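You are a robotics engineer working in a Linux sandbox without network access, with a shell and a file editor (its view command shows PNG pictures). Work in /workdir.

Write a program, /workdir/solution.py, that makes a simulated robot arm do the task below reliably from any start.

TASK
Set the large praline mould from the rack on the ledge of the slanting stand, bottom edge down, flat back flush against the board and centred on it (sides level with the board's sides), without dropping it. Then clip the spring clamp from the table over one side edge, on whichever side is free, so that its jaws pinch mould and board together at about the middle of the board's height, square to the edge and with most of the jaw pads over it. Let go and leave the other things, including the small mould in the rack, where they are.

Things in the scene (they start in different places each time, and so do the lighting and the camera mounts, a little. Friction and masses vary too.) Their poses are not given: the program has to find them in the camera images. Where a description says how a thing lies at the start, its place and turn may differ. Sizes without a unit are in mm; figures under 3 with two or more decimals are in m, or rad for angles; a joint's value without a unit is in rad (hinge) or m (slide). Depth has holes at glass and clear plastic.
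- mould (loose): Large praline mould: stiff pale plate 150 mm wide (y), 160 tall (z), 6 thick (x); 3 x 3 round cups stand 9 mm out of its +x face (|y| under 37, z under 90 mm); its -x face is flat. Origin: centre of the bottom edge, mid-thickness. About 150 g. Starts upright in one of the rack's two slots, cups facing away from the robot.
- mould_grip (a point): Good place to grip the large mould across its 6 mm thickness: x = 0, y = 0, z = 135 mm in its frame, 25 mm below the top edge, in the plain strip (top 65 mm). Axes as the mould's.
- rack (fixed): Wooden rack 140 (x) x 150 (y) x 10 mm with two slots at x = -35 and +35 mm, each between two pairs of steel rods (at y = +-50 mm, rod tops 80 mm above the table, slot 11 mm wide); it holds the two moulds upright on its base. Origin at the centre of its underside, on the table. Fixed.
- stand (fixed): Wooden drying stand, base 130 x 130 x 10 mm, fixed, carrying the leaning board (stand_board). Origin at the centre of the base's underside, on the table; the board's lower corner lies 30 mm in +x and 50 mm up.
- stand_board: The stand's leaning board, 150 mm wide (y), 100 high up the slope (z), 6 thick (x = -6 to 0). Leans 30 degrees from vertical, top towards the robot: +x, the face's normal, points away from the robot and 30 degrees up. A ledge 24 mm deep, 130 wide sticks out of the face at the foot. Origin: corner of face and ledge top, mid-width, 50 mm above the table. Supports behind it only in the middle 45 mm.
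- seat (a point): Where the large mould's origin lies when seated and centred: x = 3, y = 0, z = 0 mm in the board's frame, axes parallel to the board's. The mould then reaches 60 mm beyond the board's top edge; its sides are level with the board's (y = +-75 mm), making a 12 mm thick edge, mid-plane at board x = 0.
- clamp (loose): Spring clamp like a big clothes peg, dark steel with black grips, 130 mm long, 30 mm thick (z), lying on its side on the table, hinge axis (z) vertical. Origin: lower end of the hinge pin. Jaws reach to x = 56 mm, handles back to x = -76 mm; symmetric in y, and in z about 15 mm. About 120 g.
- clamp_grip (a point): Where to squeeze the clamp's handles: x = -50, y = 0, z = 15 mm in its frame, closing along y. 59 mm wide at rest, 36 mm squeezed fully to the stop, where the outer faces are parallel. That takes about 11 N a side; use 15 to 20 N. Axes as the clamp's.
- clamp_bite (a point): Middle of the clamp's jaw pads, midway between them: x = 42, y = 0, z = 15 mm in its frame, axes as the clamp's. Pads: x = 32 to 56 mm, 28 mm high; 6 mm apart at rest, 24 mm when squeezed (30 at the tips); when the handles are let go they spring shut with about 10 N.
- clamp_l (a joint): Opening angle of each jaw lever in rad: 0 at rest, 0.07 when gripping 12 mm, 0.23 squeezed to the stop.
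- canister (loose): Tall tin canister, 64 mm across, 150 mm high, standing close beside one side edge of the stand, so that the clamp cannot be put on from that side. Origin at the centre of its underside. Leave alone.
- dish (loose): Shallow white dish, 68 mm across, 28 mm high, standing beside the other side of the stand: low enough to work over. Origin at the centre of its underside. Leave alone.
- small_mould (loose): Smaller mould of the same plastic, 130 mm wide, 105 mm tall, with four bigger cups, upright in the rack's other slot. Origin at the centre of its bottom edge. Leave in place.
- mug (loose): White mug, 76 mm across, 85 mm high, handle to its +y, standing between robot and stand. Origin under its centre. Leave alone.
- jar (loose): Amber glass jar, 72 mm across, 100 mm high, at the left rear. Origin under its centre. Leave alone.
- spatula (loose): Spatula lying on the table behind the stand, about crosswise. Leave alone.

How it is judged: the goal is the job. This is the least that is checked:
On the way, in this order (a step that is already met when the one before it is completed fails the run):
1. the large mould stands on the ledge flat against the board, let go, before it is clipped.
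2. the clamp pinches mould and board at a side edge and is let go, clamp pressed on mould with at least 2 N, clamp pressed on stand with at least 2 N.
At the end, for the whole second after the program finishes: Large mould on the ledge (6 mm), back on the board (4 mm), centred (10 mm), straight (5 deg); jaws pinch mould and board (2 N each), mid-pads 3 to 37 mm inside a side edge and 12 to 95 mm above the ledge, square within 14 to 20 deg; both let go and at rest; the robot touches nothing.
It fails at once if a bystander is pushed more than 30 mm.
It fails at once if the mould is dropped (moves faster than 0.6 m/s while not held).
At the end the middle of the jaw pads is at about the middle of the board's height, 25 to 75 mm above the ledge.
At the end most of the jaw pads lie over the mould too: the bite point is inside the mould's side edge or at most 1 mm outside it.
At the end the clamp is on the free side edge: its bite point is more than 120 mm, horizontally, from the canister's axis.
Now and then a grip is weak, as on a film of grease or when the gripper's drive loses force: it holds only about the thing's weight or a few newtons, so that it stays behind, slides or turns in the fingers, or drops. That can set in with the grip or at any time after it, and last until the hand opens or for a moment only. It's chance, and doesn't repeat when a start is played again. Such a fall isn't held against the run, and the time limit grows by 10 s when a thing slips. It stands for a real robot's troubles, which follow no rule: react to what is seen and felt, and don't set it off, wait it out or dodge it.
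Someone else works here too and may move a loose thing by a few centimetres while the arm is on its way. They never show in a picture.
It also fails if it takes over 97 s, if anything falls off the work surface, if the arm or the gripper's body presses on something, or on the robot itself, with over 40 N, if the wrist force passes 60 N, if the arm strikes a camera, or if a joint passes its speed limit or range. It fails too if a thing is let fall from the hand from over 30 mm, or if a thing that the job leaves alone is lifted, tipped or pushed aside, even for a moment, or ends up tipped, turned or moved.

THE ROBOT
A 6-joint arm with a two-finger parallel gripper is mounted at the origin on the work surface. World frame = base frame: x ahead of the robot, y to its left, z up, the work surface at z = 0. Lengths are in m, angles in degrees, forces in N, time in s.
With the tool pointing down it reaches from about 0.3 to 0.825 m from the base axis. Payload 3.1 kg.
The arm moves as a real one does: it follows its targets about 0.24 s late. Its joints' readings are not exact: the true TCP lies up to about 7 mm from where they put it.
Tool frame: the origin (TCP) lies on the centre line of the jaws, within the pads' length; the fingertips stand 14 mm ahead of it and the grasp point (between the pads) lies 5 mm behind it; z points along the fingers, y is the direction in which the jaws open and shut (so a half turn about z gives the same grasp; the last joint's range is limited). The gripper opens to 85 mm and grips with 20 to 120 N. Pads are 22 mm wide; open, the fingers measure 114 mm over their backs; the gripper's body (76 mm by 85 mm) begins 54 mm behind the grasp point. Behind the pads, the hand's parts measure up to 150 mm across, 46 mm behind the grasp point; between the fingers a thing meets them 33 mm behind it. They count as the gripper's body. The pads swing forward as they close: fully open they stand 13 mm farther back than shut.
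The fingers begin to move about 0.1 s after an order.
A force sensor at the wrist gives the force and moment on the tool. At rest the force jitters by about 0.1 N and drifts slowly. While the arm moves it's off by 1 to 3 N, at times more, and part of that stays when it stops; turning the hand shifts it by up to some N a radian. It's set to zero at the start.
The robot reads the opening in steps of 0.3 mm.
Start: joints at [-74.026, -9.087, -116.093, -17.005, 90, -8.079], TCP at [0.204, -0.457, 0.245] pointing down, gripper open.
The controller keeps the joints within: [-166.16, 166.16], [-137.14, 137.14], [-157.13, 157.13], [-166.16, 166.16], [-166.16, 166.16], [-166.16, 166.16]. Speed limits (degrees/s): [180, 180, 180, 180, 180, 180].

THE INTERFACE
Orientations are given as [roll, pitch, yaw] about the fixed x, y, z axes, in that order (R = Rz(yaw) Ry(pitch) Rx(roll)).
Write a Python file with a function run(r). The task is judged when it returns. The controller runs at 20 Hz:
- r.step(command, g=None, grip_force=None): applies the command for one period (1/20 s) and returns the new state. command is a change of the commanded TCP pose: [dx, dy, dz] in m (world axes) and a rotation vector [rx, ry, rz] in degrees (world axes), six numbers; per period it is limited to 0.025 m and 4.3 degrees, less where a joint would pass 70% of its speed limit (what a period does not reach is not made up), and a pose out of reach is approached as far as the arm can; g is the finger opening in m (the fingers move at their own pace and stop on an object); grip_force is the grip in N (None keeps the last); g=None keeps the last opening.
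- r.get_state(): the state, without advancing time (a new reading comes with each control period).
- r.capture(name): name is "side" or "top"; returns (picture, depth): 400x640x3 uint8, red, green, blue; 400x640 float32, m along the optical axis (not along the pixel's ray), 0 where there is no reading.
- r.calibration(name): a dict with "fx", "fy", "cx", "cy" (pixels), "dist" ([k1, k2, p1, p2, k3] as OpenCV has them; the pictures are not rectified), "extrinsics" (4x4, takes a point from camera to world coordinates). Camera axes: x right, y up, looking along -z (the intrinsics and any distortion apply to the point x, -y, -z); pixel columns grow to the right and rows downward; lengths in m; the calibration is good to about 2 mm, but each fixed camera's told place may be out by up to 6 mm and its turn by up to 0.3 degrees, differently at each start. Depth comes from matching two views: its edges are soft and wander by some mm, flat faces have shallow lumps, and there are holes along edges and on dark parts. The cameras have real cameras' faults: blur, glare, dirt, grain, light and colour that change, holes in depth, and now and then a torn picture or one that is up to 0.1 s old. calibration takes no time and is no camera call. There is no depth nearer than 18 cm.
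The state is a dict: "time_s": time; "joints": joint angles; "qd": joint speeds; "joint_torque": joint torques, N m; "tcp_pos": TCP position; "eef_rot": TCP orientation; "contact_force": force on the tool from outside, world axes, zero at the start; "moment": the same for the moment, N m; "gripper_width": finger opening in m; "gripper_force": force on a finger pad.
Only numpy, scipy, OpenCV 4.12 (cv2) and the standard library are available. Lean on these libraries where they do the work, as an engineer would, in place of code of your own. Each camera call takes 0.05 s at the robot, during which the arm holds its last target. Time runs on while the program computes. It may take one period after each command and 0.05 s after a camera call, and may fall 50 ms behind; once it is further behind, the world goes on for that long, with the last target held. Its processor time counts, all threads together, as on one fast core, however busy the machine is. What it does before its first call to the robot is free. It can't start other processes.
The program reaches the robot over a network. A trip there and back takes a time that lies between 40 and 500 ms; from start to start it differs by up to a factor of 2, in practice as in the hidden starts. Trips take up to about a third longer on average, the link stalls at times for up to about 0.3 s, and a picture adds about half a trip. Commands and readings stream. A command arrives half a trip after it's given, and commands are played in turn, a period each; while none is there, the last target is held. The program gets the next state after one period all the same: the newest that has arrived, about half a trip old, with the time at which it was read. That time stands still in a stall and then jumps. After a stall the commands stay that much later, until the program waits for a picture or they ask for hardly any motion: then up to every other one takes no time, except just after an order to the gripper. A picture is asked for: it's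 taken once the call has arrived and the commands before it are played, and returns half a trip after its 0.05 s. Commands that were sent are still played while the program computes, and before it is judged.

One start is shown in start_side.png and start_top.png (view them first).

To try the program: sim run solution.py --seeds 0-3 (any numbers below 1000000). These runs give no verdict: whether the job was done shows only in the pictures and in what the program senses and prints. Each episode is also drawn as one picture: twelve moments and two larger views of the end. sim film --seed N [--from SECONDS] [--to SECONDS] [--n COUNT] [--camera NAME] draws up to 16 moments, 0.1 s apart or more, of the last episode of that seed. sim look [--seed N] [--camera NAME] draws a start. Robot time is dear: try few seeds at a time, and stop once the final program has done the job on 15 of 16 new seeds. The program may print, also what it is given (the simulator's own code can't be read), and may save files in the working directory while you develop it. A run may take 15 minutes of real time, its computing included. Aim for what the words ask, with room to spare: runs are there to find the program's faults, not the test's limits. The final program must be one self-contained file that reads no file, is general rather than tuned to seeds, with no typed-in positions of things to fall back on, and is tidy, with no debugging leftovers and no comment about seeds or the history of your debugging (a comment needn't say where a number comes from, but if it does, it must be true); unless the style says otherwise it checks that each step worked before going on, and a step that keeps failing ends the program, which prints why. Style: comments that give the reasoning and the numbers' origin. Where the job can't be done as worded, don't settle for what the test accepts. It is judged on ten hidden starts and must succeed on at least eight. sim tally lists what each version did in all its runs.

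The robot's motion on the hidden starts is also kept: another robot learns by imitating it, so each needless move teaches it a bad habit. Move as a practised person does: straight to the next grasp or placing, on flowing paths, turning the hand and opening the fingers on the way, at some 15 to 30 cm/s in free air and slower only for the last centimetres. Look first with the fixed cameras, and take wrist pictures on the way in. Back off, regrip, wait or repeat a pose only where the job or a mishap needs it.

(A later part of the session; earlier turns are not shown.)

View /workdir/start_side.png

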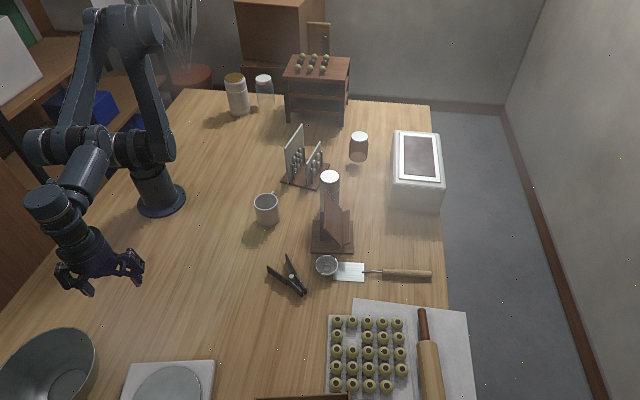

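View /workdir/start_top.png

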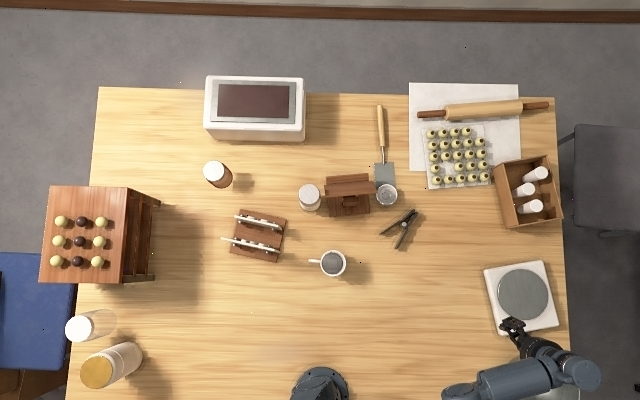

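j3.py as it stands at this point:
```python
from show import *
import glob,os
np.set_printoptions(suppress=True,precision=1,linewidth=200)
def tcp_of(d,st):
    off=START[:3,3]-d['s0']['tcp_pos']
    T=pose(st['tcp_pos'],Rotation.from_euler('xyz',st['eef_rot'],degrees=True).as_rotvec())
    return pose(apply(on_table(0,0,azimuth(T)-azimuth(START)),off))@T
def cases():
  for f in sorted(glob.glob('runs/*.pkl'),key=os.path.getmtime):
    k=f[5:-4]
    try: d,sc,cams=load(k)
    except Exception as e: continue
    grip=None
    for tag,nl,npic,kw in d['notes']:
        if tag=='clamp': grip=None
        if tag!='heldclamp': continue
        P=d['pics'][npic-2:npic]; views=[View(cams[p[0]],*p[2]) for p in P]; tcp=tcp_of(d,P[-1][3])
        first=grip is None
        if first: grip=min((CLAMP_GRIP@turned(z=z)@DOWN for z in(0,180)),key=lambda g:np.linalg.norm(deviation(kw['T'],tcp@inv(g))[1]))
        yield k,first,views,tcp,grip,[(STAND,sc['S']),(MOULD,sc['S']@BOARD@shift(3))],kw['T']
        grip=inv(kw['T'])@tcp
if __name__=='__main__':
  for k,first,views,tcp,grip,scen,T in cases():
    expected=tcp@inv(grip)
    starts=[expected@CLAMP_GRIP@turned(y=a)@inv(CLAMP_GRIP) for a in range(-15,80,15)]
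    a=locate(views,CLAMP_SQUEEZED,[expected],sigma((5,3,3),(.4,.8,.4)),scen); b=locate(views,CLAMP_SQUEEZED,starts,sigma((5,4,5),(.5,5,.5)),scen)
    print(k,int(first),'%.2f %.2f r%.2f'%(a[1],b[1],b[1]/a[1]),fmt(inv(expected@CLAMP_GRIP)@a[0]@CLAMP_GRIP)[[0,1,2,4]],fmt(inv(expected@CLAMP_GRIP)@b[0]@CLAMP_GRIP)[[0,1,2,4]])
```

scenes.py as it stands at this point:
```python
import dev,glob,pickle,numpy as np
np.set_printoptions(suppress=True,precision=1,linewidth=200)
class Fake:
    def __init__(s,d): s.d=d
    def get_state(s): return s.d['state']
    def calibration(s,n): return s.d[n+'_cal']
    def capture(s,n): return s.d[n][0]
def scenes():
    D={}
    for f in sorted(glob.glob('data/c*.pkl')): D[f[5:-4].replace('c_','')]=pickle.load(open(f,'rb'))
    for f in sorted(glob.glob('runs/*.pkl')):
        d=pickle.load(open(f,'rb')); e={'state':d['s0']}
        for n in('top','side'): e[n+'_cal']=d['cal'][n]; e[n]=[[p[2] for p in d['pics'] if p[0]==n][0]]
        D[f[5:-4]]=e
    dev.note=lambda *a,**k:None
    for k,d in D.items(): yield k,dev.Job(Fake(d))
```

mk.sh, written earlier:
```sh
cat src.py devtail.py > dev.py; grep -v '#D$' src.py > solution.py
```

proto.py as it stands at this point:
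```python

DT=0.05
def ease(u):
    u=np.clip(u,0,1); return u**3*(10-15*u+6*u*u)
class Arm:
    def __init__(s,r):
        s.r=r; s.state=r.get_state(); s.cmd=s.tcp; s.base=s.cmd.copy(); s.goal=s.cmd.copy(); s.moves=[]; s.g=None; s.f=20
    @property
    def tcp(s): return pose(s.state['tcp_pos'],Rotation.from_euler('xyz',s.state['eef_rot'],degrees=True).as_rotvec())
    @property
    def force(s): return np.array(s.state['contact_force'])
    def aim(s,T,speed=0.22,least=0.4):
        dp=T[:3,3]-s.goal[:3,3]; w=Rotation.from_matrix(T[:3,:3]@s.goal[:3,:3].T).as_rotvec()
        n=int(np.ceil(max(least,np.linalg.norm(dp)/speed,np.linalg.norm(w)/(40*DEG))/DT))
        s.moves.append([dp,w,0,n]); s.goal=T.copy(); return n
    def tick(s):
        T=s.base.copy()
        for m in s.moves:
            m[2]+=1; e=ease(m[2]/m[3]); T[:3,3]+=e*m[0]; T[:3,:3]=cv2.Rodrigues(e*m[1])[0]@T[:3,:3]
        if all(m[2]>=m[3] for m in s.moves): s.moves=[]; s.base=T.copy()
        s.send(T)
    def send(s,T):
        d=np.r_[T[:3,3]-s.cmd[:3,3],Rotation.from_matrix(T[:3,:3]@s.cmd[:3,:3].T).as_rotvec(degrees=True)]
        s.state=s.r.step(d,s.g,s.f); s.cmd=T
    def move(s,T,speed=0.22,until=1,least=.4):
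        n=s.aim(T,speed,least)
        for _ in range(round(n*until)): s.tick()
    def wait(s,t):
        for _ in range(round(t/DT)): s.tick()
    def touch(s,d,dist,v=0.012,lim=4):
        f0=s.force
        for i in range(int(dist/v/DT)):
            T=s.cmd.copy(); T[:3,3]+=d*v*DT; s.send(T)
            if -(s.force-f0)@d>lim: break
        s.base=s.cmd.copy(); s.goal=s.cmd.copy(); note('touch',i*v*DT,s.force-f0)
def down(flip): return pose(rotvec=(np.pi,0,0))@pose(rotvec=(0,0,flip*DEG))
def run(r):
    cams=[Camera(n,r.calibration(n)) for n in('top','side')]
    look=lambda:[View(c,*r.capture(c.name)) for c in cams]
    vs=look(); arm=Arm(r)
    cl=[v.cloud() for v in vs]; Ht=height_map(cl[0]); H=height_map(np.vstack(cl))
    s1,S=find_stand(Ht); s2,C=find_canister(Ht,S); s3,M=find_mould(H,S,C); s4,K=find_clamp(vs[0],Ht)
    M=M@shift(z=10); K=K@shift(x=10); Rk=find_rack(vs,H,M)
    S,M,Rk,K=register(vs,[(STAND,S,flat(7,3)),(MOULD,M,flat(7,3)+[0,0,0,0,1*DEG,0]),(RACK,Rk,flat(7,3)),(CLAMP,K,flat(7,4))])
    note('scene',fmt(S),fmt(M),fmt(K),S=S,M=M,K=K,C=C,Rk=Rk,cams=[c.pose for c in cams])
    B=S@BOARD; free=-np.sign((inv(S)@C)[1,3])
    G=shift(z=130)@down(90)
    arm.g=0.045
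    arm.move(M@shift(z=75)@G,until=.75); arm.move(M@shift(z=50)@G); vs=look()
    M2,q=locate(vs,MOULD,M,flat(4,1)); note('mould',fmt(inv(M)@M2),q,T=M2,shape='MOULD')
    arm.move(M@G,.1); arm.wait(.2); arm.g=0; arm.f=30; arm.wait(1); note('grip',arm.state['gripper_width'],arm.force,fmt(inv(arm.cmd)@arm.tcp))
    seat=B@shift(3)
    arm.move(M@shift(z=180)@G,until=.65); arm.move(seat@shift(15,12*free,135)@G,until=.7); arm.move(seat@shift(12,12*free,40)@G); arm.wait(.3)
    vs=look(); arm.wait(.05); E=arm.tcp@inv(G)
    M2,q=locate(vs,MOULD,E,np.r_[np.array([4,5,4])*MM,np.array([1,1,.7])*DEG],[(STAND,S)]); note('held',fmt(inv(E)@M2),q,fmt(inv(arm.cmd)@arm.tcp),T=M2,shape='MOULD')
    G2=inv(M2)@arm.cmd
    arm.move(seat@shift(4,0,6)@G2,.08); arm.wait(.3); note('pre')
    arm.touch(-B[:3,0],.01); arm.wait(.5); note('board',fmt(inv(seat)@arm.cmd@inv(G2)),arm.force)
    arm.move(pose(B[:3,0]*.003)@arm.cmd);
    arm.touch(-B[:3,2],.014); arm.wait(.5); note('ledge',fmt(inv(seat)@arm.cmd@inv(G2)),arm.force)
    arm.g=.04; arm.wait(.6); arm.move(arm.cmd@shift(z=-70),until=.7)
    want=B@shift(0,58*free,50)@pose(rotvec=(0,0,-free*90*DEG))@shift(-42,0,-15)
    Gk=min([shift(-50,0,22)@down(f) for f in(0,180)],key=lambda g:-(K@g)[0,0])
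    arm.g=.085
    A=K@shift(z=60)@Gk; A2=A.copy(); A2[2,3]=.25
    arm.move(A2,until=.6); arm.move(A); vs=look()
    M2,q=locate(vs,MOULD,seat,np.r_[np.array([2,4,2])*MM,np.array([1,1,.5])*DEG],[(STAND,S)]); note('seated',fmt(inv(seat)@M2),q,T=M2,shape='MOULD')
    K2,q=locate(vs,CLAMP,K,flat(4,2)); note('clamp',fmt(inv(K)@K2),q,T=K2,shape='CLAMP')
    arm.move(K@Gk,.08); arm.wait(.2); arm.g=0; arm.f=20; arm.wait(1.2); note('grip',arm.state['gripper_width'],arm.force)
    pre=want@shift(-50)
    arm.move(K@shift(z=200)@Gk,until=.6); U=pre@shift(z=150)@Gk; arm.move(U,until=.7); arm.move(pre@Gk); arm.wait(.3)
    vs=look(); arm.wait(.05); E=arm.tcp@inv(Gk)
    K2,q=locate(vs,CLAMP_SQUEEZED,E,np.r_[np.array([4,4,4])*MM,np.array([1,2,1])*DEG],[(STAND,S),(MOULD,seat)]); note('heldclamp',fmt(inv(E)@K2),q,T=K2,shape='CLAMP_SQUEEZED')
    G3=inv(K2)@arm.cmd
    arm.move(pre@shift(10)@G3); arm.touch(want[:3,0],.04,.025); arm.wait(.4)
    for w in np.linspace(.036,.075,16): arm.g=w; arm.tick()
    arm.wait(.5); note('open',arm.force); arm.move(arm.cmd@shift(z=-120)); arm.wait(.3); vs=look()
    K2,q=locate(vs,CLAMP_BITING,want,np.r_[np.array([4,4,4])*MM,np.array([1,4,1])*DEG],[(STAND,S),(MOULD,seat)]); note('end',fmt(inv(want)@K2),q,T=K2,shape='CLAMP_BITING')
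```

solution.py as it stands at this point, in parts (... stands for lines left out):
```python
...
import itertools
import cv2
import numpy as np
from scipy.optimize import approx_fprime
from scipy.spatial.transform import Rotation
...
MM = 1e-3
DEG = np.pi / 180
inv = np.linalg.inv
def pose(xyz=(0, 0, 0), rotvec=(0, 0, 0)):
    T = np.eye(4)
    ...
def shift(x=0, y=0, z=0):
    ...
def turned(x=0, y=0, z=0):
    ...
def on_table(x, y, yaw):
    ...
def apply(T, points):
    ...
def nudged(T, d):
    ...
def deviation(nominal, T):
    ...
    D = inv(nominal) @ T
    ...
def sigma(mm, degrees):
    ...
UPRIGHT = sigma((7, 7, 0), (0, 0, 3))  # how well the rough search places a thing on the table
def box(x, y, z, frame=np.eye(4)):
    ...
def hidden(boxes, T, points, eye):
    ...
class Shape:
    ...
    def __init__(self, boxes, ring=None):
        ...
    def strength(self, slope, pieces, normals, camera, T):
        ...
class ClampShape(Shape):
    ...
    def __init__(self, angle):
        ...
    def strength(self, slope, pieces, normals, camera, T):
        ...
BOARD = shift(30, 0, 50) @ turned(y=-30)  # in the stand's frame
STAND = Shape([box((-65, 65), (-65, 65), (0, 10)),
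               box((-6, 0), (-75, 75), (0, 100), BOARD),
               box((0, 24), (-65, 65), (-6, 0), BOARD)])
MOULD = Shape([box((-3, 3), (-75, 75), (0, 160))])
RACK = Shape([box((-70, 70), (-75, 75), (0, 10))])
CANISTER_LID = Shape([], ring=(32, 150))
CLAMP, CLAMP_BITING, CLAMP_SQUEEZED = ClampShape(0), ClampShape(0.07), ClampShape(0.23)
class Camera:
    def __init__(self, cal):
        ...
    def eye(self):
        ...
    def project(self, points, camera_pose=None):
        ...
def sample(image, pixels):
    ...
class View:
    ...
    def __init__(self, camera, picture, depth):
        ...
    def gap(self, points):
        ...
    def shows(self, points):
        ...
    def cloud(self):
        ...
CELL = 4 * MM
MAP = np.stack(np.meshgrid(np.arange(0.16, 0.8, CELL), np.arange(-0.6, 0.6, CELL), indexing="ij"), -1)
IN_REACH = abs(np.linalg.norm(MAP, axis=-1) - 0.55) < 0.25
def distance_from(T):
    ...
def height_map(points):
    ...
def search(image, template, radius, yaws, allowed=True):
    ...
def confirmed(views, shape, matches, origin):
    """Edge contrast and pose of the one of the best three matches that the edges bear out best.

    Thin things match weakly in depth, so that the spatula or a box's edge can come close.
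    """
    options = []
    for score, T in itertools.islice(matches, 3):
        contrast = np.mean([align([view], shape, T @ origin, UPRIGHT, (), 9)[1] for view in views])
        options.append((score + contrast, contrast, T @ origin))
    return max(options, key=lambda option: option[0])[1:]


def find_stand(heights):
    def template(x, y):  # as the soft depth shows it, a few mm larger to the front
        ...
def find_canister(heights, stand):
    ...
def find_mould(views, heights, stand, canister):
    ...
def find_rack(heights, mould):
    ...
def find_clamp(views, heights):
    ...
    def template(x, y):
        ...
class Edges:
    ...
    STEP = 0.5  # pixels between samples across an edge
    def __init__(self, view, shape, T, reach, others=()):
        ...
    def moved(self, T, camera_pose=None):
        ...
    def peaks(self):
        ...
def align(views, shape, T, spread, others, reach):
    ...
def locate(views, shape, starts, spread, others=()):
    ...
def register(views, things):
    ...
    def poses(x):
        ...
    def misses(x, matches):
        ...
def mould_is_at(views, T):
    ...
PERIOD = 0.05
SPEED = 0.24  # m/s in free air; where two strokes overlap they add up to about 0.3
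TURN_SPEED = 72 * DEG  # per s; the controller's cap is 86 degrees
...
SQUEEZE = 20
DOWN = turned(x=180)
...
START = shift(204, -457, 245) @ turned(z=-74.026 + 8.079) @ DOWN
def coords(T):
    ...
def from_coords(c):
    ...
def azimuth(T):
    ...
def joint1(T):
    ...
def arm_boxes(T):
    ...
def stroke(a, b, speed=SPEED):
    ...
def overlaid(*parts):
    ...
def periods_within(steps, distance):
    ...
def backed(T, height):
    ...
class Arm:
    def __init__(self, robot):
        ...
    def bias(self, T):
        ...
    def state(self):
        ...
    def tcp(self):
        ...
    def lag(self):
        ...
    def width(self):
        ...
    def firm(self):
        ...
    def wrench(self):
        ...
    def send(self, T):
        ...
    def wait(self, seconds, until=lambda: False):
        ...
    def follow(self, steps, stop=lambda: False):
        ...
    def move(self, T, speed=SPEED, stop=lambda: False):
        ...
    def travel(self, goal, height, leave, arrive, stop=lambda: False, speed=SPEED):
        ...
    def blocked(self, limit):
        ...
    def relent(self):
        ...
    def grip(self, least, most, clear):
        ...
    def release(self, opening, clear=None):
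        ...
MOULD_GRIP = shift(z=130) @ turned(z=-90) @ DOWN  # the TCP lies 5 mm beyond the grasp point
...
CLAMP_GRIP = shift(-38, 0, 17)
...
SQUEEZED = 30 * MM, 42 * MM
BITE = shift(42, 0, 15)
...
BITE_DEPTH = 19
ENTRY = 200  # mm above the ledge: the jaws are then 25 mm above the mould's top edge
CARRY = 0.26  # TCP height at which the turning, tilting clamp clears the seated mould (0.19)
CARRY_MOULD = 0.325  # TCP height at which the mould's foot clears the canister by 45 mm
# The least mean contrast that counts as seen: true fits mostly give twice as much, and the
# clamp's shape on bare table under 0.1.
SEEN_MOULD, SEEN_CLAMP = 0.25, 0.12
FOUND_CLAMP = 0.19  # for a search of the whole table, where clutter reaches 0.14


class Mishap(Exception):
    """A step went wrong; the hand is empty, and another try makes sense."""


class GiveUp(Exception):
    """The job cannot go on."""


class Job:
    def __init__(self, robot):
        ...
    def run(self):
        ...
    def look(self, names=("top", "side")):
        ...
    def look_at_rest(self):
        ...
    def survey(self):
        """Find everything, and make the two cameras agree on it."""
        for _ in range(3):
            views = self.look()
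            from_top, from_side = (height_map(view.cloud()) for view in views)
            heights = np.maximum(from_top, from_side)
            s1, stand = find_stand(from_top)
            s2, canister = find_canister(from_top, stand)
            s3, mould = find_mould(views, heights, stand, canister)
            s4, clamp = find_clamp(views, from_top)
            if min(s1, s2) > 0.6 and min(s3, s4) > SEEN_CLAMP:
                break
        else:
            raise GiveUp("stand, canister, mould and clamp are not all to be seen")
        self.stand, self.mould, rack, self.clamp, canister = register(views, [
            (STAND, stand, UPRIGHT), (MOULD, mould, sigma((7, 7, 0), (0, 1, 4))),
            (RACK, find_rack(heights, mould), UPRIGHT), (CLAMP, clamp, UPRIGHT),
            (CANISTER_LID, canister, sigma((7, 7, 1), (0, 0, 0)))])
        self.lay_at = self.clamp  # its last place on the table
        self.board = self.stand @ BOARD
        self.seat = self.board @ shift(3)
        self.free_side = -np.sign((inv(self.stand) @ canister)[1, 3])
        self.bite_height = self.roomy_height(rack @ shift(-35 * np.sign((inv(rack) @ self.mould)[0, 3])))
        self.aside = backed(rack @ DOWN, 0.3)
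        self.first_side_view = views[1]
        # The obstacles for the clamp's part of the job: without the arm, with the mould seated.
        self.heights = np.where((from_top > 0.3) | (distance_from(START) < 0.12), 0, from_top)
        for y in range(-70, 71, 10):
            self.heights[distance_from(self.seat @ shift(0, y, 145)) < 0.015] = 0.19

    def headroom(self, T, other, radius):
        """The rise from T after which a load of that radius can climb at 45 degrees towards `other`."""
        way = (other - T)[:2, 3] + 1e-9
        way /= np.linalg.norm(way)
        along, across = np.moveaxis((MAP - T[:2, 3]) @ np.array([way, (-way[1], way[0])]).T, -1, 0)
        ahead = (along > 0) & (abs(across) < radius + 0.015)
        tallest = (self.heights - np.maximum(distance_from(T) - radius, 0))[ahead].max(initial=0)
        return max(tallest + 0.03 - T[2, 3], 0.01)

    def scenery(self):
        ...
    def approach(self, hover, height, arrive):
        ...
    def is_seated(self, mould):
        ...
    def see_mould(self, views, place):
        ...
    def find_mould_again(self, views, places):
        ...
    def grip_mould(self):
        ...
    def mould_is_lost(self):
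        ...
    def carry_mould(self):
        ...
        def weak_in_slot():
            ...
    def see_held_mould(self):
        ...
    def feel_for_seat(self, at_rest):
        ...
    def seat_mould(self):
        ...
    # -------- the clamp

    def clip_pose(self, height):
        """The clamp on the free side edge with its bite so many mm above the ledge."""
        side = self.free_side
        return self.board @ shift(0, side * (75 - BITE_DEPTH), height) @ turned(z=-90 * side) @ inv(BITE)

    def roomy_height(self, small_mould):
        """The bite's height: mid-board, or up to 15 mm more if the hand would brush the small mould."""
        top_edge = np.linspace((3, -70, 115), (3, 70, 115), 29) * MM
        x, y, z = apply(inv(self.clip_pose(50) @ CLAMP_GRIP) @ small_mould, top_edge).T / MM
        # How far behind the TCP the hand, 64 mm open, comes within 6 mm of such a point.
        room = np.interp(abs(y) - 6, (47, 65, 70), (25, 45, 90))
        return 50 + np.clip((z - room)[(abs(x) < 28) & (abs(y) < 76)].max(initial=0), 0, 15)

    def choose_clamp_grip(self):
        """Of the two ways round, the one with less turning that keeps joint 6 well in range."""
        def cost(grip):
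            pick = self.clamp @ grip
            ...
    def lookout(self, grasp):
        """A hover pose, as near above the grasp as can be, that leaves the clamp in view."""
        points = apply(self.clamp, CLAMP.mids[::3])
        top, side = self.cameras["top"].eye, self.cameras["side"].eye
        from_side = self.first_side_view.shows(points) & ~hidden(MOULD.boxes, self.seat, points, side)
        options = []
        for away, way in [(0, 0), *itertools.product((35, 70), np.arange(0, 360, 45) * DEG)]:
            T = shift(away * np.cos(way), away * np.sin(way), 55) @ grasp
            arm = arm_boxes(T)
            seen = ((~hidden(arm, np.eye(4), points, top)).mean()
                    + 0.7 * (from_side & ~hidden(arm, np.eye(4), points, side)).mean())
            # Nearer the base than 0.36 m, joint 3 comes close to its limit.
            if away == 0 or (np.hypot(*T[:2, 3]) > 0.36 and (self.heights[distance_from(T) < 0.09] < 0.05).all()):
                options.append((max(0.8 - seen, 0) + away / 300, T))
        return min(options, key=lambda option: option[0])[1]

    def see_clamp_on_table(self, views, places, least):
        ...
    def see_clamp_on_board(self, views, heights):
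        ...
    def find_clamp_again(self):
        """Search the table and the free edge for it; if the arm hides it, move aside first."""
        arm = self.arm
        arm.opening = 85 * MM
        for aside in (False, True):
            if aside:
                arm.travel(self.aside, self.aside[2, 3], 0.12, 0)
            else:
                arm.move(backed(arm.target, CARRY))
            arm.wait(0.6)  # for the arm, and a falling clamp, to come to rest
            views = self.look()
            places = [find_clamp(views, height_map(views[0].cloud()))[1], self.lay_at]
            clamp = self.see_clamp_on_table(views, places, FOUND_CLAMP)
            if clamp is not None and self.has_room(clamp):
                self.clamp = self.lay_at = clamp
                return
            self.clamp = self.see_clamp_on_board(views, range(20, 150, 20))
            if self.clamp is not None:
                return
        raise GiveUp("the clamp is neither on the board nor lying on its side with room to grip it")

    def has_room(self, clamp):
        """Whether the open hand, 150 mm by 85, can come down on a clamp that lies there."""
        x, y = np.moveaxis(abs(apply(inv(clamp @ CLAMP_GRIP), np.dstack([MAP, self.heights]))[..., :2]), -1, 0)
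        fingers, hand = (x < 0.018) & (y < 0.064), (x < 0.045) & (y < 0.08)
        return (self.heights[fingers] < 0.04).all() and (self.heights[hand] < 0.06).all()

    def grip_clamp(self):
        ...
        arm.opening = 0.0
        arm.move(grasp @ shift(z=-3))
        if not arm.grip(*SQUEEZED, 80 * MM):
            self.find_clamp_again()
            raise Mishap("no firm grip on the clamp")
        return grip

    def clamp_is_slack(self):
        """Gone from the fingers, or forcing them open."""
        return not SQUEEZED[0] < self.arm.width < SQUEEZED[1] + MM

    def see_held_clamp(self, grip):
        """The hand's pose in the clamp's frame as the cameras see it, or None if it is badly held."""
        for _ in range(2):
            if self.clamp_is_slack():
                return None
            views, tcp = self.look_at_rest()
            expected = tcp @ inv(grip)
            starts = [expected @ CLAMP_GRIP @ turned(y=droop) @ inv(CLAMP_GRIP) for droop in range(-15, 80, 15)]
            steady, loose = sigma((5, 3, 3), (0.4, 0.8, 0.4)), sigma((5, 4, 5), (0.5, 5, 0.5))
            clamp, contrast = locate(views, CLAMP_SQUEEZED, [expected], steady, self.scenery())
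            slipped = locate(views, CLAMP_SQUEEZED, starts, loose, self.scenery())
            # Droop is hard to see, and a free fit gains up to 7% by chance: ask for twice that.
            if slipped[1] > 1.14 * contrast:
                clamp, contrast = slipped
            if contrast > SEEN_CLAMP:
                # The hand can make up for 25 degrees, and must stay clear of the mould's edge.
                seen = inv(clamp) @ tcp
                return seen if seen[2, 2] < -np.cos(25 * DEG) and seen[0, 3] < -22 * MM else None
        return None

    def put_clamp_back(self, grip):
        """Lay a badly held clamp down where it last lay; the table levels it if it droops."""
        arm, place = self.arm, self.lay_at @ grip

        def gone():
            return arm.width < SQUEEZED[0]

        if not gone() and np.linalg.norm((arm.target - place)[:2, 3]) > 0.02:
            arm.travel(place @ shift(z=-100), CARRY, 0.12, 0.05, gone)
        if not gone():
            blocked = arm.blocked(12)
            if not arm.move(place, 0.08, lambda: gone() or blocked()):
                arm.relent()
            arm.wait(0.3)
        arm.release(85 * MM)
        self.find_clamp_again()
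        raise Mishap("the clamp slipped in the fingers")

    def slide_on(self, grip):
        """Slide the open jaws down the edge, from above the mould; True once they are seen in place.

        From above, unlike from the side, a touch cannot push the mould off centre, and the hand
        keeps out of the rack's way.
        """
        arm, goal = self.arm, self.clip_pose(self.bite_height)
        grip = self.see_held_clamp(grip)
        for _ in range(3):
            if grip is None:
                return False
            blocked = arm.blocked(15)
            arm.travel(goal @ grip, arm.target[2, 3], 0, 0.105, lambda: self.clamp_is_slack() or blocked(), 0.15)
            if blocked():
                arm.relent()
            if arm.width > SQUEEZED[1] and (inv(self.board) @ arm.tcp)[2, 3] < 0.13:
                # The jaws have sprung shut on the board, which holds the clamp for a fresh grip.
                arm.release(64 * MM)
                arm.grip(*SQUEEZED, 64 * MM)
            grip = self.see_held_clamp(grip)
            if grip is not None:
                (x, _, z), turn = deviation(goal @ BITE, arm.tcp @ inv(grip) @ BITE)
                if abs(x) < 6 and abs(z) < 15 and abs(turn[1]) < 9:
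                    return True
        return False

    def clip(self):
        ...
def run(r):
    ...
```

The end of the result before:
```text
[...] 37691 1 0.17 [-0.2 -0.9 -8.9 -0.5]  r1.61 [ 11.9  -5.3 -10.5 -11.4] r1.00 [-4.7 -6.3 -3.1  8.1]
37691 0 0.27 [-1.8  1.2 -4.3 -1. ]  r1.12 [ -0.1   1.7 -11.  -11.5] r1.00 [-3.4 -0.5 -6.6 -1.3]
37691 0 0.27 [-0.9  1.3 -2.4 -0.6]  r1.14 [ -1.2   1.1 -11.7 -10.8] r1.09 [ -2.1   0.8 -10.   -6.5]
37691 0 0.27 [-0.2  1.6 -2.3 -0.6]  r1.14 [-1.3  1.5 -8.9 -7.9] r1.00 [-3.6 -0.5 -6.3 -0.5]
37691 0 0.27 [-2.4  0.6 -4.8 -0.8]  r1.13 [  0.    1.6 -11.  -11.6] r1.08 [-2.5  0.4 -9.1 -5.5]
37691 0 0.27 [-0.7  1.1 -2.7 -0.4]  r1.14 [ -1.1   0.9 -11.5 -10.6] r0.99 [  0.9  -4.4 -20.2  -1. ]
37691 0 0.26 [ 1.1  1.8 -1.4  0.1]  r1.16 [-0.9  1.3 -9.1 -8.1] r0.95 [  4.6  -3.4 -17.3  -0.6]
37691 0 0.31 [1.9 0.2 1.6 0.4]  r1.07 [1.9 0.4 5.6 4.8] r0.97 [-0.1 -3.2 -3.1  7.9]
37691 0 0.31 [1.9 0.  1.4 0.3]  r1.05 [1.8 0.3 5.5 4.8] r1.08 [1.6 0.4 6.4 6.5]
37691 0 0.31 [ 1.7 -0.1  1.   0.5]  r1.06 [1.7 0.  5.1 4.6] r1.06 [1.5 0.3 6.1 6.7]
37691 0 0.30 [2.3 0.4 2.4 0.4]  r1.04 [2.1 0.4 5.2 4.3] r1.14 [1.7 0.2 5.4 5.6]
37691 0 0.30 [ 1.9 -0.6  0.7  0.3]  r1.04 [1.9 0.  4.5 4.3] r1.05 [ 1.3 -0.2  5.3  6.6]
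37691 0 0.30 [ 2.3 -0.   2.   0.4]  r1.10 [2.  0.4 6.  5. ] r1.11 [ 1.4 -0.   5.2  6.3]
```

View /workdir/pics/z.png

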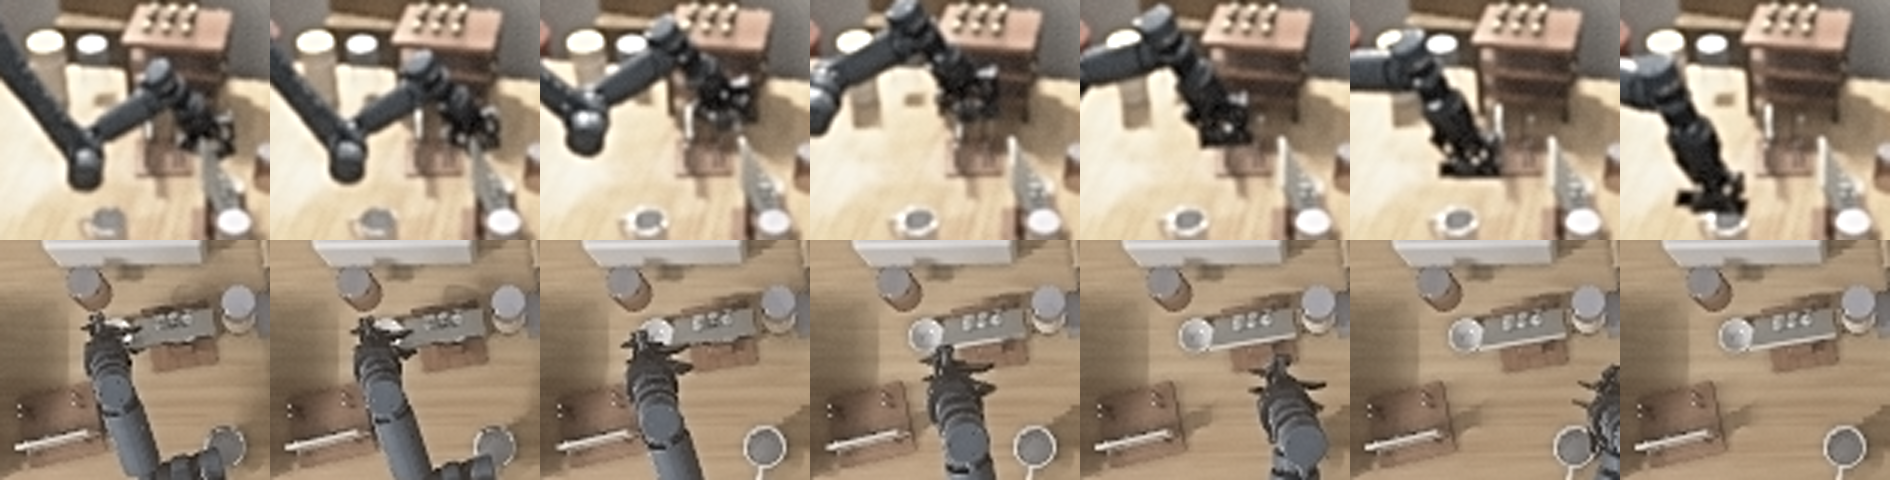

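```bash
cd /workdir && cat > j5.py <<'E'
from j3 import *
import time
rng=np.random.default_rng(1)
for k,first,views,tcp,grip,scen,T in cases():
  if k in('34981','36732'): continue
  A=[];R=[];D=[]
  for n in range(6):
    t=time.process_time()
    expected=tcp@inv(grip)@shift(*rng.normal(0,2,3))
    st=[expected@shift(x,y,z) for x,y,z in [(0,0,0),(10,4,2),(10,-4,2),(10,4,-6),(10,-4,-6)]]
    starts=[expected@CLAMP_GRIP@turned(y=a)@inv(CLAMP_GRIP) for a in range(-15,80,15)]
    b=locate(views,CLAMP_SQUEEZED,starts,sigma((5,4,5),(.5,5,.5)),scen)
    lev=expected.copy(); lev[:3,3]=b[0][:3,3]
    a=locate(views,CLAMP_SQUEEZED,st+[lev],sigma((5,3,3),(.4,.8,.4)),scen)
    t=time.process_time()-t
    A.append(np.r_[fmt(inv(tcp@inv(grip)@CLAMP_GRIP)@a[0]@CLAMP_GRIP)[:3],a[1]*100]); R.append(b[1]/a[1]); D.append(fmt(inv(tcp@inv(grip)@CLAMP_GRIP)@b[0]@CLAMP_GRIP)[4])
  A=np.array(A); print(k,int(first),np.median(A,0),np.ptp(A,axis=0),'rmax %.2f'%max(R),D[np.argmax(R)],'t%.2f'%t)
E
OMP_NUM_THREADS=1 python j5.py
```

```text
35087 1 [ 6.4  3.  -7.  33.4] [0.3 0.4 0.5 0.7] rmax 1.01 -1.3 t0.10
35087 0 [ 0.4 -0.5 -0.3 28.2] [0.5 0.2 0.3 0.4] rmax 1.00 0.2 t0.09
37427 1 [ 11.2  -0.9 -10.5  34. ] [0.3 0.3 0.4 0.2] rmax 1.02 3.4 t0.09
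37427 0 [ 0.4 -1.1  0.  29.8] [0.9 0.8 1.2 0.6] rmax 1.02 -1.7 t0.09
36124 1 [24.6 -6.2 -9.9 33.4] [13.7  1.4  2.1 10.3] rmax 0.85 2.8 t0.09
36124 0 [ 0.9  1.3 -3.  30.6] [0.6 0.2 0.4 0.5] rmax 1.01 0.5 t0.09
38693 1 [ 6.9  2.6  0.4 35.2] [0.3 0.4 0.5 0.4] rmax 1.05 1.4 t0.09
38693 0 [-0.1  0.1 -2.4 33.3] [0.1 0.1 0.3 0.1] rmax 1.01 -0.7 t0.09
35976 1 [ 3.1  3.6  1.2 30. ] [0.1 0.3 0.3 0.2] rmax 1.01 1.4 t0.09
35976 0 [-1.  -0.3 -1.1 32.9] [0.4 0.4 0.5 0.5] rmax 1.01 0.7 t0.09
38176 1 [ 2.3  1.8 -0.2 32.8] [0.2 0.8 2.3 0.9] rmax 1.03 1.8 t0.10
38176 0 [-0.7 -1.2  0.3 25.3] [0.2 0.7 2.1 0.5] rmax 1.08 4.9 t0.09
36018 1 [ 6.   1.2 -4.8 27.9] [0.4 0.6 1.4 0.6] rmax 1.04 -3.9 t0.10
36018 0 [-0.2 -0.7  0.6 29.6] [0.1 0.2 0.3 0.2] rmax 1.01 2.7 t0.09
34661 1 [ 5.8 -3.2  0.1 25.6] [0.3 0.3 0.5 0.2] rmax 1.02 1.4 t0.10
34661 0 [ 0.2  1.2 -0.3 29.3] [0.6 0.2 0.6 0.2] rmax 1.02 -3.9 t0.09
35677 1 [ 6.1  1.3  0.5 24. ] [0.2 0.3 0.7 0.6] rmax 1.03 0.8 t0.10
35677 0 [ 0.2  0.4 -1.  21.6] [0.7 0.2 0.2 0.2] rmax 1.01 0.4 t0.09
38662 1 [ 3.8 -0.1 -3.2 30.4] [0.3 0.4 0.4 0.5] rmax 1.01 0.7 t0.09
38662 0 [-1.8 -1.2  0.9 24.3] [0.3 0.3 0.3 0.2] rmax 1.02 -0.1 t0.09
38410 1 [-0.3 -1.   0.5 29.6] [0.7 0.3 0.3 0.9] rmax 1.01 1.8 t0.10
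38410 0 [ 0.6 -0.8  0.2 28.5] [1.2 0.6 1.  0.5] rmax 1.00 0.3 t0.09
36940 1 [ 7.4  3.5 -1.4 32.1] [0.5 0.3 0.4 0.2] rmax 1.02 1.0 t0.10
36940 0 [-1.6 -1.6  1.  33. ] [0.6 0.3 0.5 0.6] rmax 1.02 -1.2 t0.09
35723 1 [ 7.2  0.4 -1.1 25.6] [0.6 0.2 0.7 0.3] rmax 1.03 7.3 t0.10
35723 0 [ 3.   3.6  3.9 19.7] [13.9  8.8 15.4  2.3] rmax 1.36 -7.8 t0.09
35723 0 [-0.6 -2.   3.  32.8] [1.5 0.2 0.5 0.2] rmax 1.01 2.6 t0.08
38782 1 [ 6.4  2.9  0.4 34.6] [0.2 0.2 0.4 0.4] rmax 1.00 4.0 t0.10
38782 0 [-3.8 -0.3  1.5 28.1] [0.4 0.6 1.8 0.4] rmax 1.05 3.8 t0.09
37046 1 [ 5.  -1.6 -3.  26.6] [0.3 0.3 0.3 0.2] rmax 1.02 -0.6 t0.11
37046 0 [11.5  4.7 14.7 15.7] [0.7 7.7 9.7 1.1] rmax 1.24 -8.0 t0.10
37046 0 [ 2.8 -0.5 -6.4 22.3] [0.3 0.1 0.1 0.1] rmax 1.03 3.4 t0.10
38218 1 [ 3.8  1.4 -2.8 34.4] [0.1 0.1 0.4 0.1] rmax 1.01 1.7 t0.11
38218 0 [-1.4 -1.4 -0.2 31.1] [0.8 0.3 0.7 1. ] rmax 1.04 3.0 t0.09
37256 1 [ 13.4  -7.6 -11.2  25.5] [ 2.6  4.5 10.9  2.5] rmax 1.11 -7.3 t0.11
37256 0 [ 2.4  1.4 -9.6 30.2] [1.1 0.3 0.8 0.3] rmax 1.11 -7.8 t0.10
38165 1 [ 4.8 -1.2 -2.6 30.9] [0.1 0.1 0.3 0.3] rmax 1.01 -0.4 t0.10
38165 0 [ 0.   0.2 -1.9 27.7] [0.5 0.3 0.8 0.5] rmax 1.01 -0.4 t0.09
35431 1 [ 6.7  2.2 -2.4 34.1] [0.2 0.2 0.3 0.4] rmax 1.01 2.2 t0.10
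35431 0 [-3.2 -2.5  2.8 35.7] [1.4 0.9 1.7 0.9] rmax 1.02 -1.0 t0.08
37182 1 [ 2.2  6.4 -3.2 32. ] [0.3 0.4 0.7 0.4] rmax 1.01 -1.9 t0.10
37182 0 [-0.2 -1.3 -0.6 29.3] [0.2 0.1 0.4 0.6] rmax 1.02 -0.6 t0.09
35736 1 [ 9.5  1.6  0.9 29.2] [0.2 0.8 1.7 0.8] rmax 1.00 5.2 t0.10
35736 0 [-3.9 -0.2 -0.2 32.4] [2.4 0.9 1.4 0.5] rmax 1.03 1.9 t0.09
36480 1 [16.6 -1.4 -3.7 32.1] [0.9 0.4 0.3 0.4] rmax 1.05 1.4 t0.12
36480 0 [ 1.1 -0.1 -0.7 26.6] [0.2 0.3 0.1 0.6] rmax 1.04 -1.2 t0.10
37691 1 [ 9.5 -6.3 -3.2 25.1] [0.2 0.9 0.8 0.8] rmax 1.05 -10.5 t0.11
37691 0 [17.8  2.  -1.6 28.6] [ 1.8  5.5 16.5  2.1] rmax 1.15 -10.1 t0.09
37691 0 [ 2.2  0.   1.9 30.1] [0.6 0.5 1.3 1.3] rmax 1.10 4.8 t0.08
```

```bash
cd /workdir && cp src.py src_v16.py && python - <<'E'
s=open('src.py').read()
def rep(a,b):
    global s
    assert s.count(a)==1,(s.count(a),a)
    s=s.replace(a,b)
rep('''FOUND_CLAMP = 0.19  # for a search of the whole table, where clutter reaches 0.14
''','''FOUND_CLAMP = 0.19  # for a search of the whole table, where clutter reaches 0.14
# Footprints in mm: half length, half width, and the height from which a thing is in the way.
OPEN_HAND = (11, 57, 18), (18, 75, 45), (38, 43, 70)  # fingers, linkage and body, down at the table
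LYING_CLAMP = ((76, 35, 18),)
ROOM = 4  # mm; the least gap to leave round them
''')
rep('''        self.bite_height = self.roomy_height(rack @ shift(-35 * np.sign((inv(rack) @ self.mould)[0, 3])))
''','')
rep('''        # The obstacles for the clamp's part of the job: without the arm, with the mould seated.
        self.heights = np.where((from_top > 0.3) | (distance_from(START) < 0.12), 0, from_top)
        for y in range(-70, 71, 10):
            self.heights[distance_from(self.seat @ shift(0, y, 145)) < 0.015] = 0.19
''','''        # The obstacles for the clamp's part of the job: without arm and clamp, with the mould seated.
        its_own = (distance_from(self.clamp @ shift(-15)) < 0.085) & (from_top < 0.045)
        self.heights = np.where((from_top > 0.3) | (distance_from(START) < 0.12) | its_own, 0, from_top)
        for y in range(-70, 71, 10):
            self.heights[distance_from(self.seat @ shift(0, y, 145)) < 0.015] = 0.19
        self.obstacles = np.dstack([MAP, self.heights])[self.heights > 0.018]
        self.bite_height = self.roomy_height(rack)

    def clearance(self, T, footprint=OPEN_HAND):
        """The gap in mm between a footprint, placed at T, and the things on the table."""
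        offsets = abs(apply(inv(T), self.obstacles)[:, :2]) / MM
        return min(np.hypot(*np.maximum(offsets[self.obstacles[:, 2] > height * MM] - half, 0).T).min()
                   for *half, height in footprint)
''')
rep('''        ahead = (along > 0) & (abs(across) < radius + 0.015)
        tallest = (self.heights - np.maximum(distance_from(T) - radius, 0))[ahead].max(initial=0)''',
'''        swept = np.hypot(np.minimum(along, 0), across) < radius + 0.015
        tallest = (self.heights - np.maximum(distance_from(T) - radius, 0))[swept].max(initial=0)''')
rep('''    def roomy_height(self, small_mould):
        """The bite's height: mid-board, or up to 15 mm more if the hand would brush the small mould."""
        top_edge = np.linspace((3, -70, 115), (3, 70, 115), 29) * MM
        x, y, z = apply(inv(self.clip_pose(50) @ CLAMP_GRIP) @ small_mould, top_edge).T / MM
        # How far behind the TCP the hand, 64 mm open, comes within 6 mm of such a point.
        room = np.interp(abs(y) - 6, (47, 65, 70), (25, 45, 90))
''','''    def roomy_height(self, rack):
        """The bite's height: mid-board, or up to 15 mm more if the hand would brush jar or small mould."""
        small_mould = rack @ shift(-35 * np.sign((inv(rack) @ self.mould)[0, 3]))
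        top_edge = apply(small_mould, np.linspace((3, -70, 115), (3, 70, 115), 29) * MM)
        jar_high = (abs(self.heights - 0.1) < 0.012) & (distance_from(rack) > 0.12)
        points = np.vstack([top_edge, np.dstack([MAP, self.heights])[jar_high]])
        x, y, z = apply(inv(self.clip_pose(50) @ CLAMP_GRIP), points).T / MM
        # How far behind the TCP the hand, 64 mm open, comes within 6 mm of such a point.
        room = np.interp(abs(y) - 6, (46, 47, 65, 70), (-20, 25, 45, 90))
''')
rep('''        options = []
        for away, way in [(0, 0)''','''        rise = 55 if self.clearance(grasp) > ROOM else 110  # if cramped, above the jar's 100 mm
        options = []
        for away, way in [(0, 0)''')
rep("away * np.sin(way), 55) @ grasp","away * np.sin(way), rise) @ grasp")
rep("if clamp is not None and self.has_room(clamp):","if clamp is not None and self.clearance(clamp @ self.freer_end(clamp)) > ROOM:")
a=s.index("    def has_room(self, clamp):"); b=s.index("    def clamp_is_slack(self):")
s=s[:a]+'''    def freer_end(self, clamp):
        """The jaws' tips or the handles' ends, whichever leaves the hand more room, in the clamp's frame."""
        return max((shift(x, 0, 21) for x in (48, -68)), key=lambda end: self.clearance(clamp @ end))

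    def draw_clear(self, grip):
        """Pinch a clamp that lies too near something by its freer end, and slide it out a little."""
        arm, end = self.arm, self.freer_end(self.clamp)
        pinch = self.clamp @ end @ inv(CLAMP_GRIP) @ grip
        if self.clearance(pinch) < ROOM:
            raise GiveUp("there is no room to grip the clamp")

        def worth(step):
            gaps = [self.clearance(step @ T) for T in (self.clamp @ grip, pinch)]
            return min(*gaps, self.clearance(step @ self.clamp, LYING_CLAMP), 20) - 100 * np.hypot(*step[:2, 3])

        step = max((shift(away * np.cos(way), away * np.sin(way)) for away in (25, 40, 55)
                    for way in np.arange(0, 360, 30) * DEG), key=worth)
        if not arm.travel(pinch, 0.125, 0.04, 0.08, arm.blocked(10), 0.12):
            arm.relent()
            raise Mishap("a finger struck the clamp")
        arm.wait(0.6, lambda: arm.lag < 12 * MM)
        if arm.grip(15 * MM, 45 * MM, 80 * MM):
            arm.move(shift(z=2) @ step @ pinch, 0.1)
            arm.wait(0.6, lambda: arm.lag < 8 * MM)
            self.clamp = step @ self.clamp  # checked in the next pictures
        arm.release(85 * MM, clear=70 * MM)

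    def hover_by_clamp(self, grip):
        """Go to the clamp. One look there checks the seated mould and shows if the clamp has been moved."""
        lying = self.clamp[2, 3] < 0.01
        hover = self.lookout(self.clamp @ grip) if lying else self.clamp @ shift(z=55) @ grip
        self.approach(hover, CARRY, self.headroom(hover, self.arm.target, 0.075))
        views = self.look()
        self.find_mould_again(views, [self.seat])
        if lying:
            if not self.is_seated(self.mould):
                raise Mishap("the mould is not seated squarely")
            clamp = self.see_clamp_on_table(views, [self.clamp], SEEN_CLAMP)
            if clamp is None:
                self.find_clamp_again()
                raise Mishap("the clamp was not where it had been")
            self.clamp = self.lay_at = clamp

    def grip_clamp(self):
        """Squeeze the clamp open where it is; returns the hand's pose in the clamp's frame."""
        arm = self.arm
        arm.opening = 85 * MM
        grip = self.choose_clamp_grip()
        for _ in range(3):
            self.hover_by_clamp(grip)
            if self.clamp[2, 3] > 0.01 or self.clearance(self.clamp @ grip) > ROOM:
                break
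            self.draw_clear(grip)
        else:
            raise GiveUp("the clamp cannot be drawn clear")
        # Any sideways step is over 40 mm above the grasp, before the fingertips reach the handles.
        # The pads swing forward as they squeeze, so the hand rises with them and spares the table.
        grasp = self.clamp @ grip
        if not arm.travel(grasp @ shift(z=3), arm.target[2, 3], 0, 0.04, arm.blocked(10), 0.09):
            arm.relent()
            raise Mishap("a finger struck the clamp")
        arm.wait(0.6, lambda: arm.lag < 18 * MM)
        arm.opening = 0.0
        arm.move(grasp @ shift(z=-3))
        if not arm.grip(*SQUEEZED, 80 * MM):
            self.find_clamp_again()
            raise Mishap("no firm grip on the clamp")
        return grip

'''+s[b:]
a=s.index("    def see_held_clamp(self, grip):"); b=s.index("    def put_clamp_back")
print(s[a:b])
s=s[:a]+'''    def see_held_clamp(self, grip, fresh=False):
        """The hand's pose in the clamp's frame as the cameras see it, or None if it is badly held.

        A fresh grip is searched more widely: squeezing drives the clamp up to 15 mm forward.
        """
        slides = [shift()] + [shift(10, y, z) for y in (-4, 4) for z in (-6, 2) if fresh]
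        steady, loose = sigma((5, 3, 3), (0.4, 0.8, 0.4)), sigma((5, 4, 5), (0.5, 5, 0.5))
        for _ in range(2):
            if self.clamp_is_slack():
                return None
            views, tcp = self.look_at_rest()
            expected = tcp @ inv(grip)
            clamp, contrast = locate(views, CLAMP_SQUEEZED, [expected @ T for T in slides], steady, self.scenery())
            starts = [expected @ CLAMP_GRIP @ turned(y=droop) @ inv(CLAMP_GRIP) for droop in range(-15, 80, 15)]
            slipped = locate(views, CLAMP_SQUEEZED, starts, loose, self.scenery())
            # Droop is hard to see: the free fit gains up to 16% by chance, on the hand's own edges.
            if slipped[1] > 1.22 * contrast:
                clamp, contrast = slipped
                note('SLIPPED') #D
            note('heldclamp',fmt(inv(BITE)@grip@inv(tcp)@clamp@BITE),'%.2f %.2f'%(contrast,slipped[1]),fmt(inv(clamp)@tcp)[:3],T=clamp,shape='CLAMP_SQUEEZED') #D
            # The hand can make up for 25 degrees, and must stay clear of the mould's edge.
            seen = inv(clamp) @ tcp
            if contrast > SEEN_CLAMP and seen[2, 2] < -np.cos(25 * DEG) and seen[0, 3] < -22 * MM:
                return seen
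        return None

'''+s[b:]
rep('''        grip = self.see_held_clamp(grip)
        for _ in range(3):''','''        grip = self.see_held_clamp(grip, fresh=True)
        for _ in range(3):''')
rep("arm, place = self.arm, self.lay_at @ grip\n","arm, place = self.arm, self.lay_at @ shift(z=4) @ grip  # it was gripped 3 mm high\n")
l=[x for x in s.split('\n') if "note('scene'" in x][0]
s=s.replace(l+'\n','').replace("        self.bite_height = self.roomy_height(rack)\n","        self.bite_height = self.roomy_height(rack)\n"+l+'\n')
open('src.py','w').write(s)
E
sh mk.sh; cat > j6.py <<'E'
from scenes import *
from dev import *
for k,j in scenes():
    G=j.clamp@CLAMP_GRIP; e=j.freer_end(j.clamp)
    print(k,fmt(j.clamp)[[0,1,5]],'clear',[round(j.clearance(G,(p,))) for p in OPEN_HAND],'end',e[0,3],round(j.clearance(j.clamp@e)),'bite %.0f'%j.bite_height,'head %.3f'%j.headroom(G,j.clip_pose(200),0.1))
E
OMP_NUM_THREADS=1 python j6.py
```

```text
    def see_held_clamp(self, grip):
        """The hand's pose in the clamp's frame as the cameras see it, or None if it is badly held."""
        for _ in range(2):
            if self.clamp_is_slack():
                return None
            views, tcp = self.look_at_rest()
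            expected = tcp @ inv(grip)
            starts = [expected @ CLAMP_GRIP @ turned(y=droop) @ inv(CLAMP_GRIP) for droop in range(-15, 80, 15)]
            steady, loose = sigma((5, 3, 3), (0.4, 0.8, 0.4)), sigma((5, 4, 5), (0.5, 5, 0.5))
            clamp, contrast = locate(views, CLAMP_SQUEEZED, [expected], steady, self.scenery())
            slipped = locate(views, CLAMP_SQUEEZED, starts, loose, self.scenery())
            # Droop is hard to see, and a free fit gains up to 7% by chance: ask for twice that.
            if slipped[1] > 1.14 * contrast:
                clamp, contrast = slipped
                note('SLIPPED') #D
            note('heldclamp',fmt(inv(BITE)@grip@inv(tcp)@clamp@BITE),'%.2f'%contrast,fmt(inv(clamp)@tcp)[:3],T=clamp,shape='CLAMP_SQUEEZED') #D
            if contrast > SEEN_CLAMP:
                # The hand can make up for 25 degrees, and must stay clear of the mould's edge.
                seen = inv(clamp) @ tcp
                return seen if seen[2, 2] < -np.cos(25 * DEG) and seen[0, 3] < -22 * MM else None
        return None


c0_868 [ 516.4  226.1 -157. ] clear [60, 113, 98] end 0.048 68 bite 50 head 0.114
c1_869 [460.2 286.8  40.6] clear [76, 58, 81] end -0.068 64 bite 50 head 0.164
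c2_865 [ 421.   235.9 -168.4] clear [45, 28, 46] end 0.048 90 bite 50 head 0.165
c3_866 [524.2 298.    6.1] clear [149, 142, 122] end -0.068 149 bite 50 head 0.021
34661 [465.2 216.1 -73.4] clear [61, 46, 54] end -0.068 72 bite 50 head 0.192
35087 [567.  273.3 -79.6] clear [14, 0, 27] end 0.048 55 bite 50 head 0.120
35677 [ 400.6 -218.2   34.4] clear [68, 52, 145] end -0.068 75 bite 50 head 0.117
35723 [ 359.  -333.    31.8] clear [90, 108, 184] end 0.048 141 bite 50 head 0.022
35976 [583.3 207.6   4.9] clear [104, 95, 79] end -0.068 67 bite 50 head 0.085
36018 [437.  247.7  91.7] clear [65, 52, 59] end 0.048 126 bite 50 head 0.152
36072 [480.4 282.1 116.4] clear [75, 56, 86] end 0.048 99 bite 50 head 0.067
36940 [441.6 351.7  50.5] clear [154, 138, 141] end -0.068 163 bite 50 head 0.026
37046 [ 524.8 -310.7   -5.3] clear [60, 45, 73] end -0.068 64 bite 50 head 0.120
38096 [ 556.4 -270.9  -41.3] clear [112, 98, 128] end -0.068 96 bite 50 head 0.083
38176 [ 465.8 -275.6   49.9] clear [153, 204, 224] end -0.068 145 bite 50 head 0.025
38338 [ 456.4 -281.7 -125.8] clear [123, 115, 187] end 0.048 147 bite 50 head 0.060
38410 [447.6 226.6 -63.8] clear [185, 173, 170] end -0.068 179 bite 50 head 0.066
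38662 [ 365.7 -428.4  -36.4] clear [46, 101, 153] end -0.068 70 bite 50 head 0.047
38693 [ 461.3  406.6 -149.7] clear [35, 16, 30] end 0.048 60 bite 50 head 0.239
38782 [ 484.9 -277.5   -7.8] clear [168, 193, 211] end -0.068 164 bite 50 head 0.037
34981 [ 516.4  225.1 -157. ] clear [54, 112, 98] end 0.048 71 bite 50 head 0.115
35431 [ 469.8 -232.6   71.1] clear [147, 197, 251] end -0.068 147 bite 50 head 0.021
35736 [ 535.7 -271.9   42.1] clear [79, 188, 210] end -0.068 100 bite 50 head 0.022
36124 [ 420.6  234.8 -168.5] clear [45, 27, 45] end 0.048 90 bite 50 head 0.166
36480 [589.3 338.6  77.4] clear [6, 0, 14] end -0.068 11 bite 50 head 0.118
36732 [524.6 297.4   6.2] clear [149, 142, 122] end -0.068 150 bite 50 head 0.021
37182 [436.9 164.9 -92.8] clear [121, 135, 147] end -0.068 128 bite 50 head 0.074
37256 [421.6 319.7 163.6] clear [131, 124, 122] end 0.048 105 bite 50 head 0.125
37427 [460.2 286.8  40.6] clear [76, 58, 81] end -0.068 64 bite 50 head 0.164
37691 [ 361.6 -364.5 -145.6] clear [120, 187, 237] end -0.068 146 bite 50 head 0.021
38165 [ 529.5 -188.9  104.6] clear [115, 148, 157] end -0.068 98 bite 50 head 0.092
38218 [509.7 372.5  58.5] clear [115, 96, 113] end -0.068 93 bite 50 head 0.095
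```

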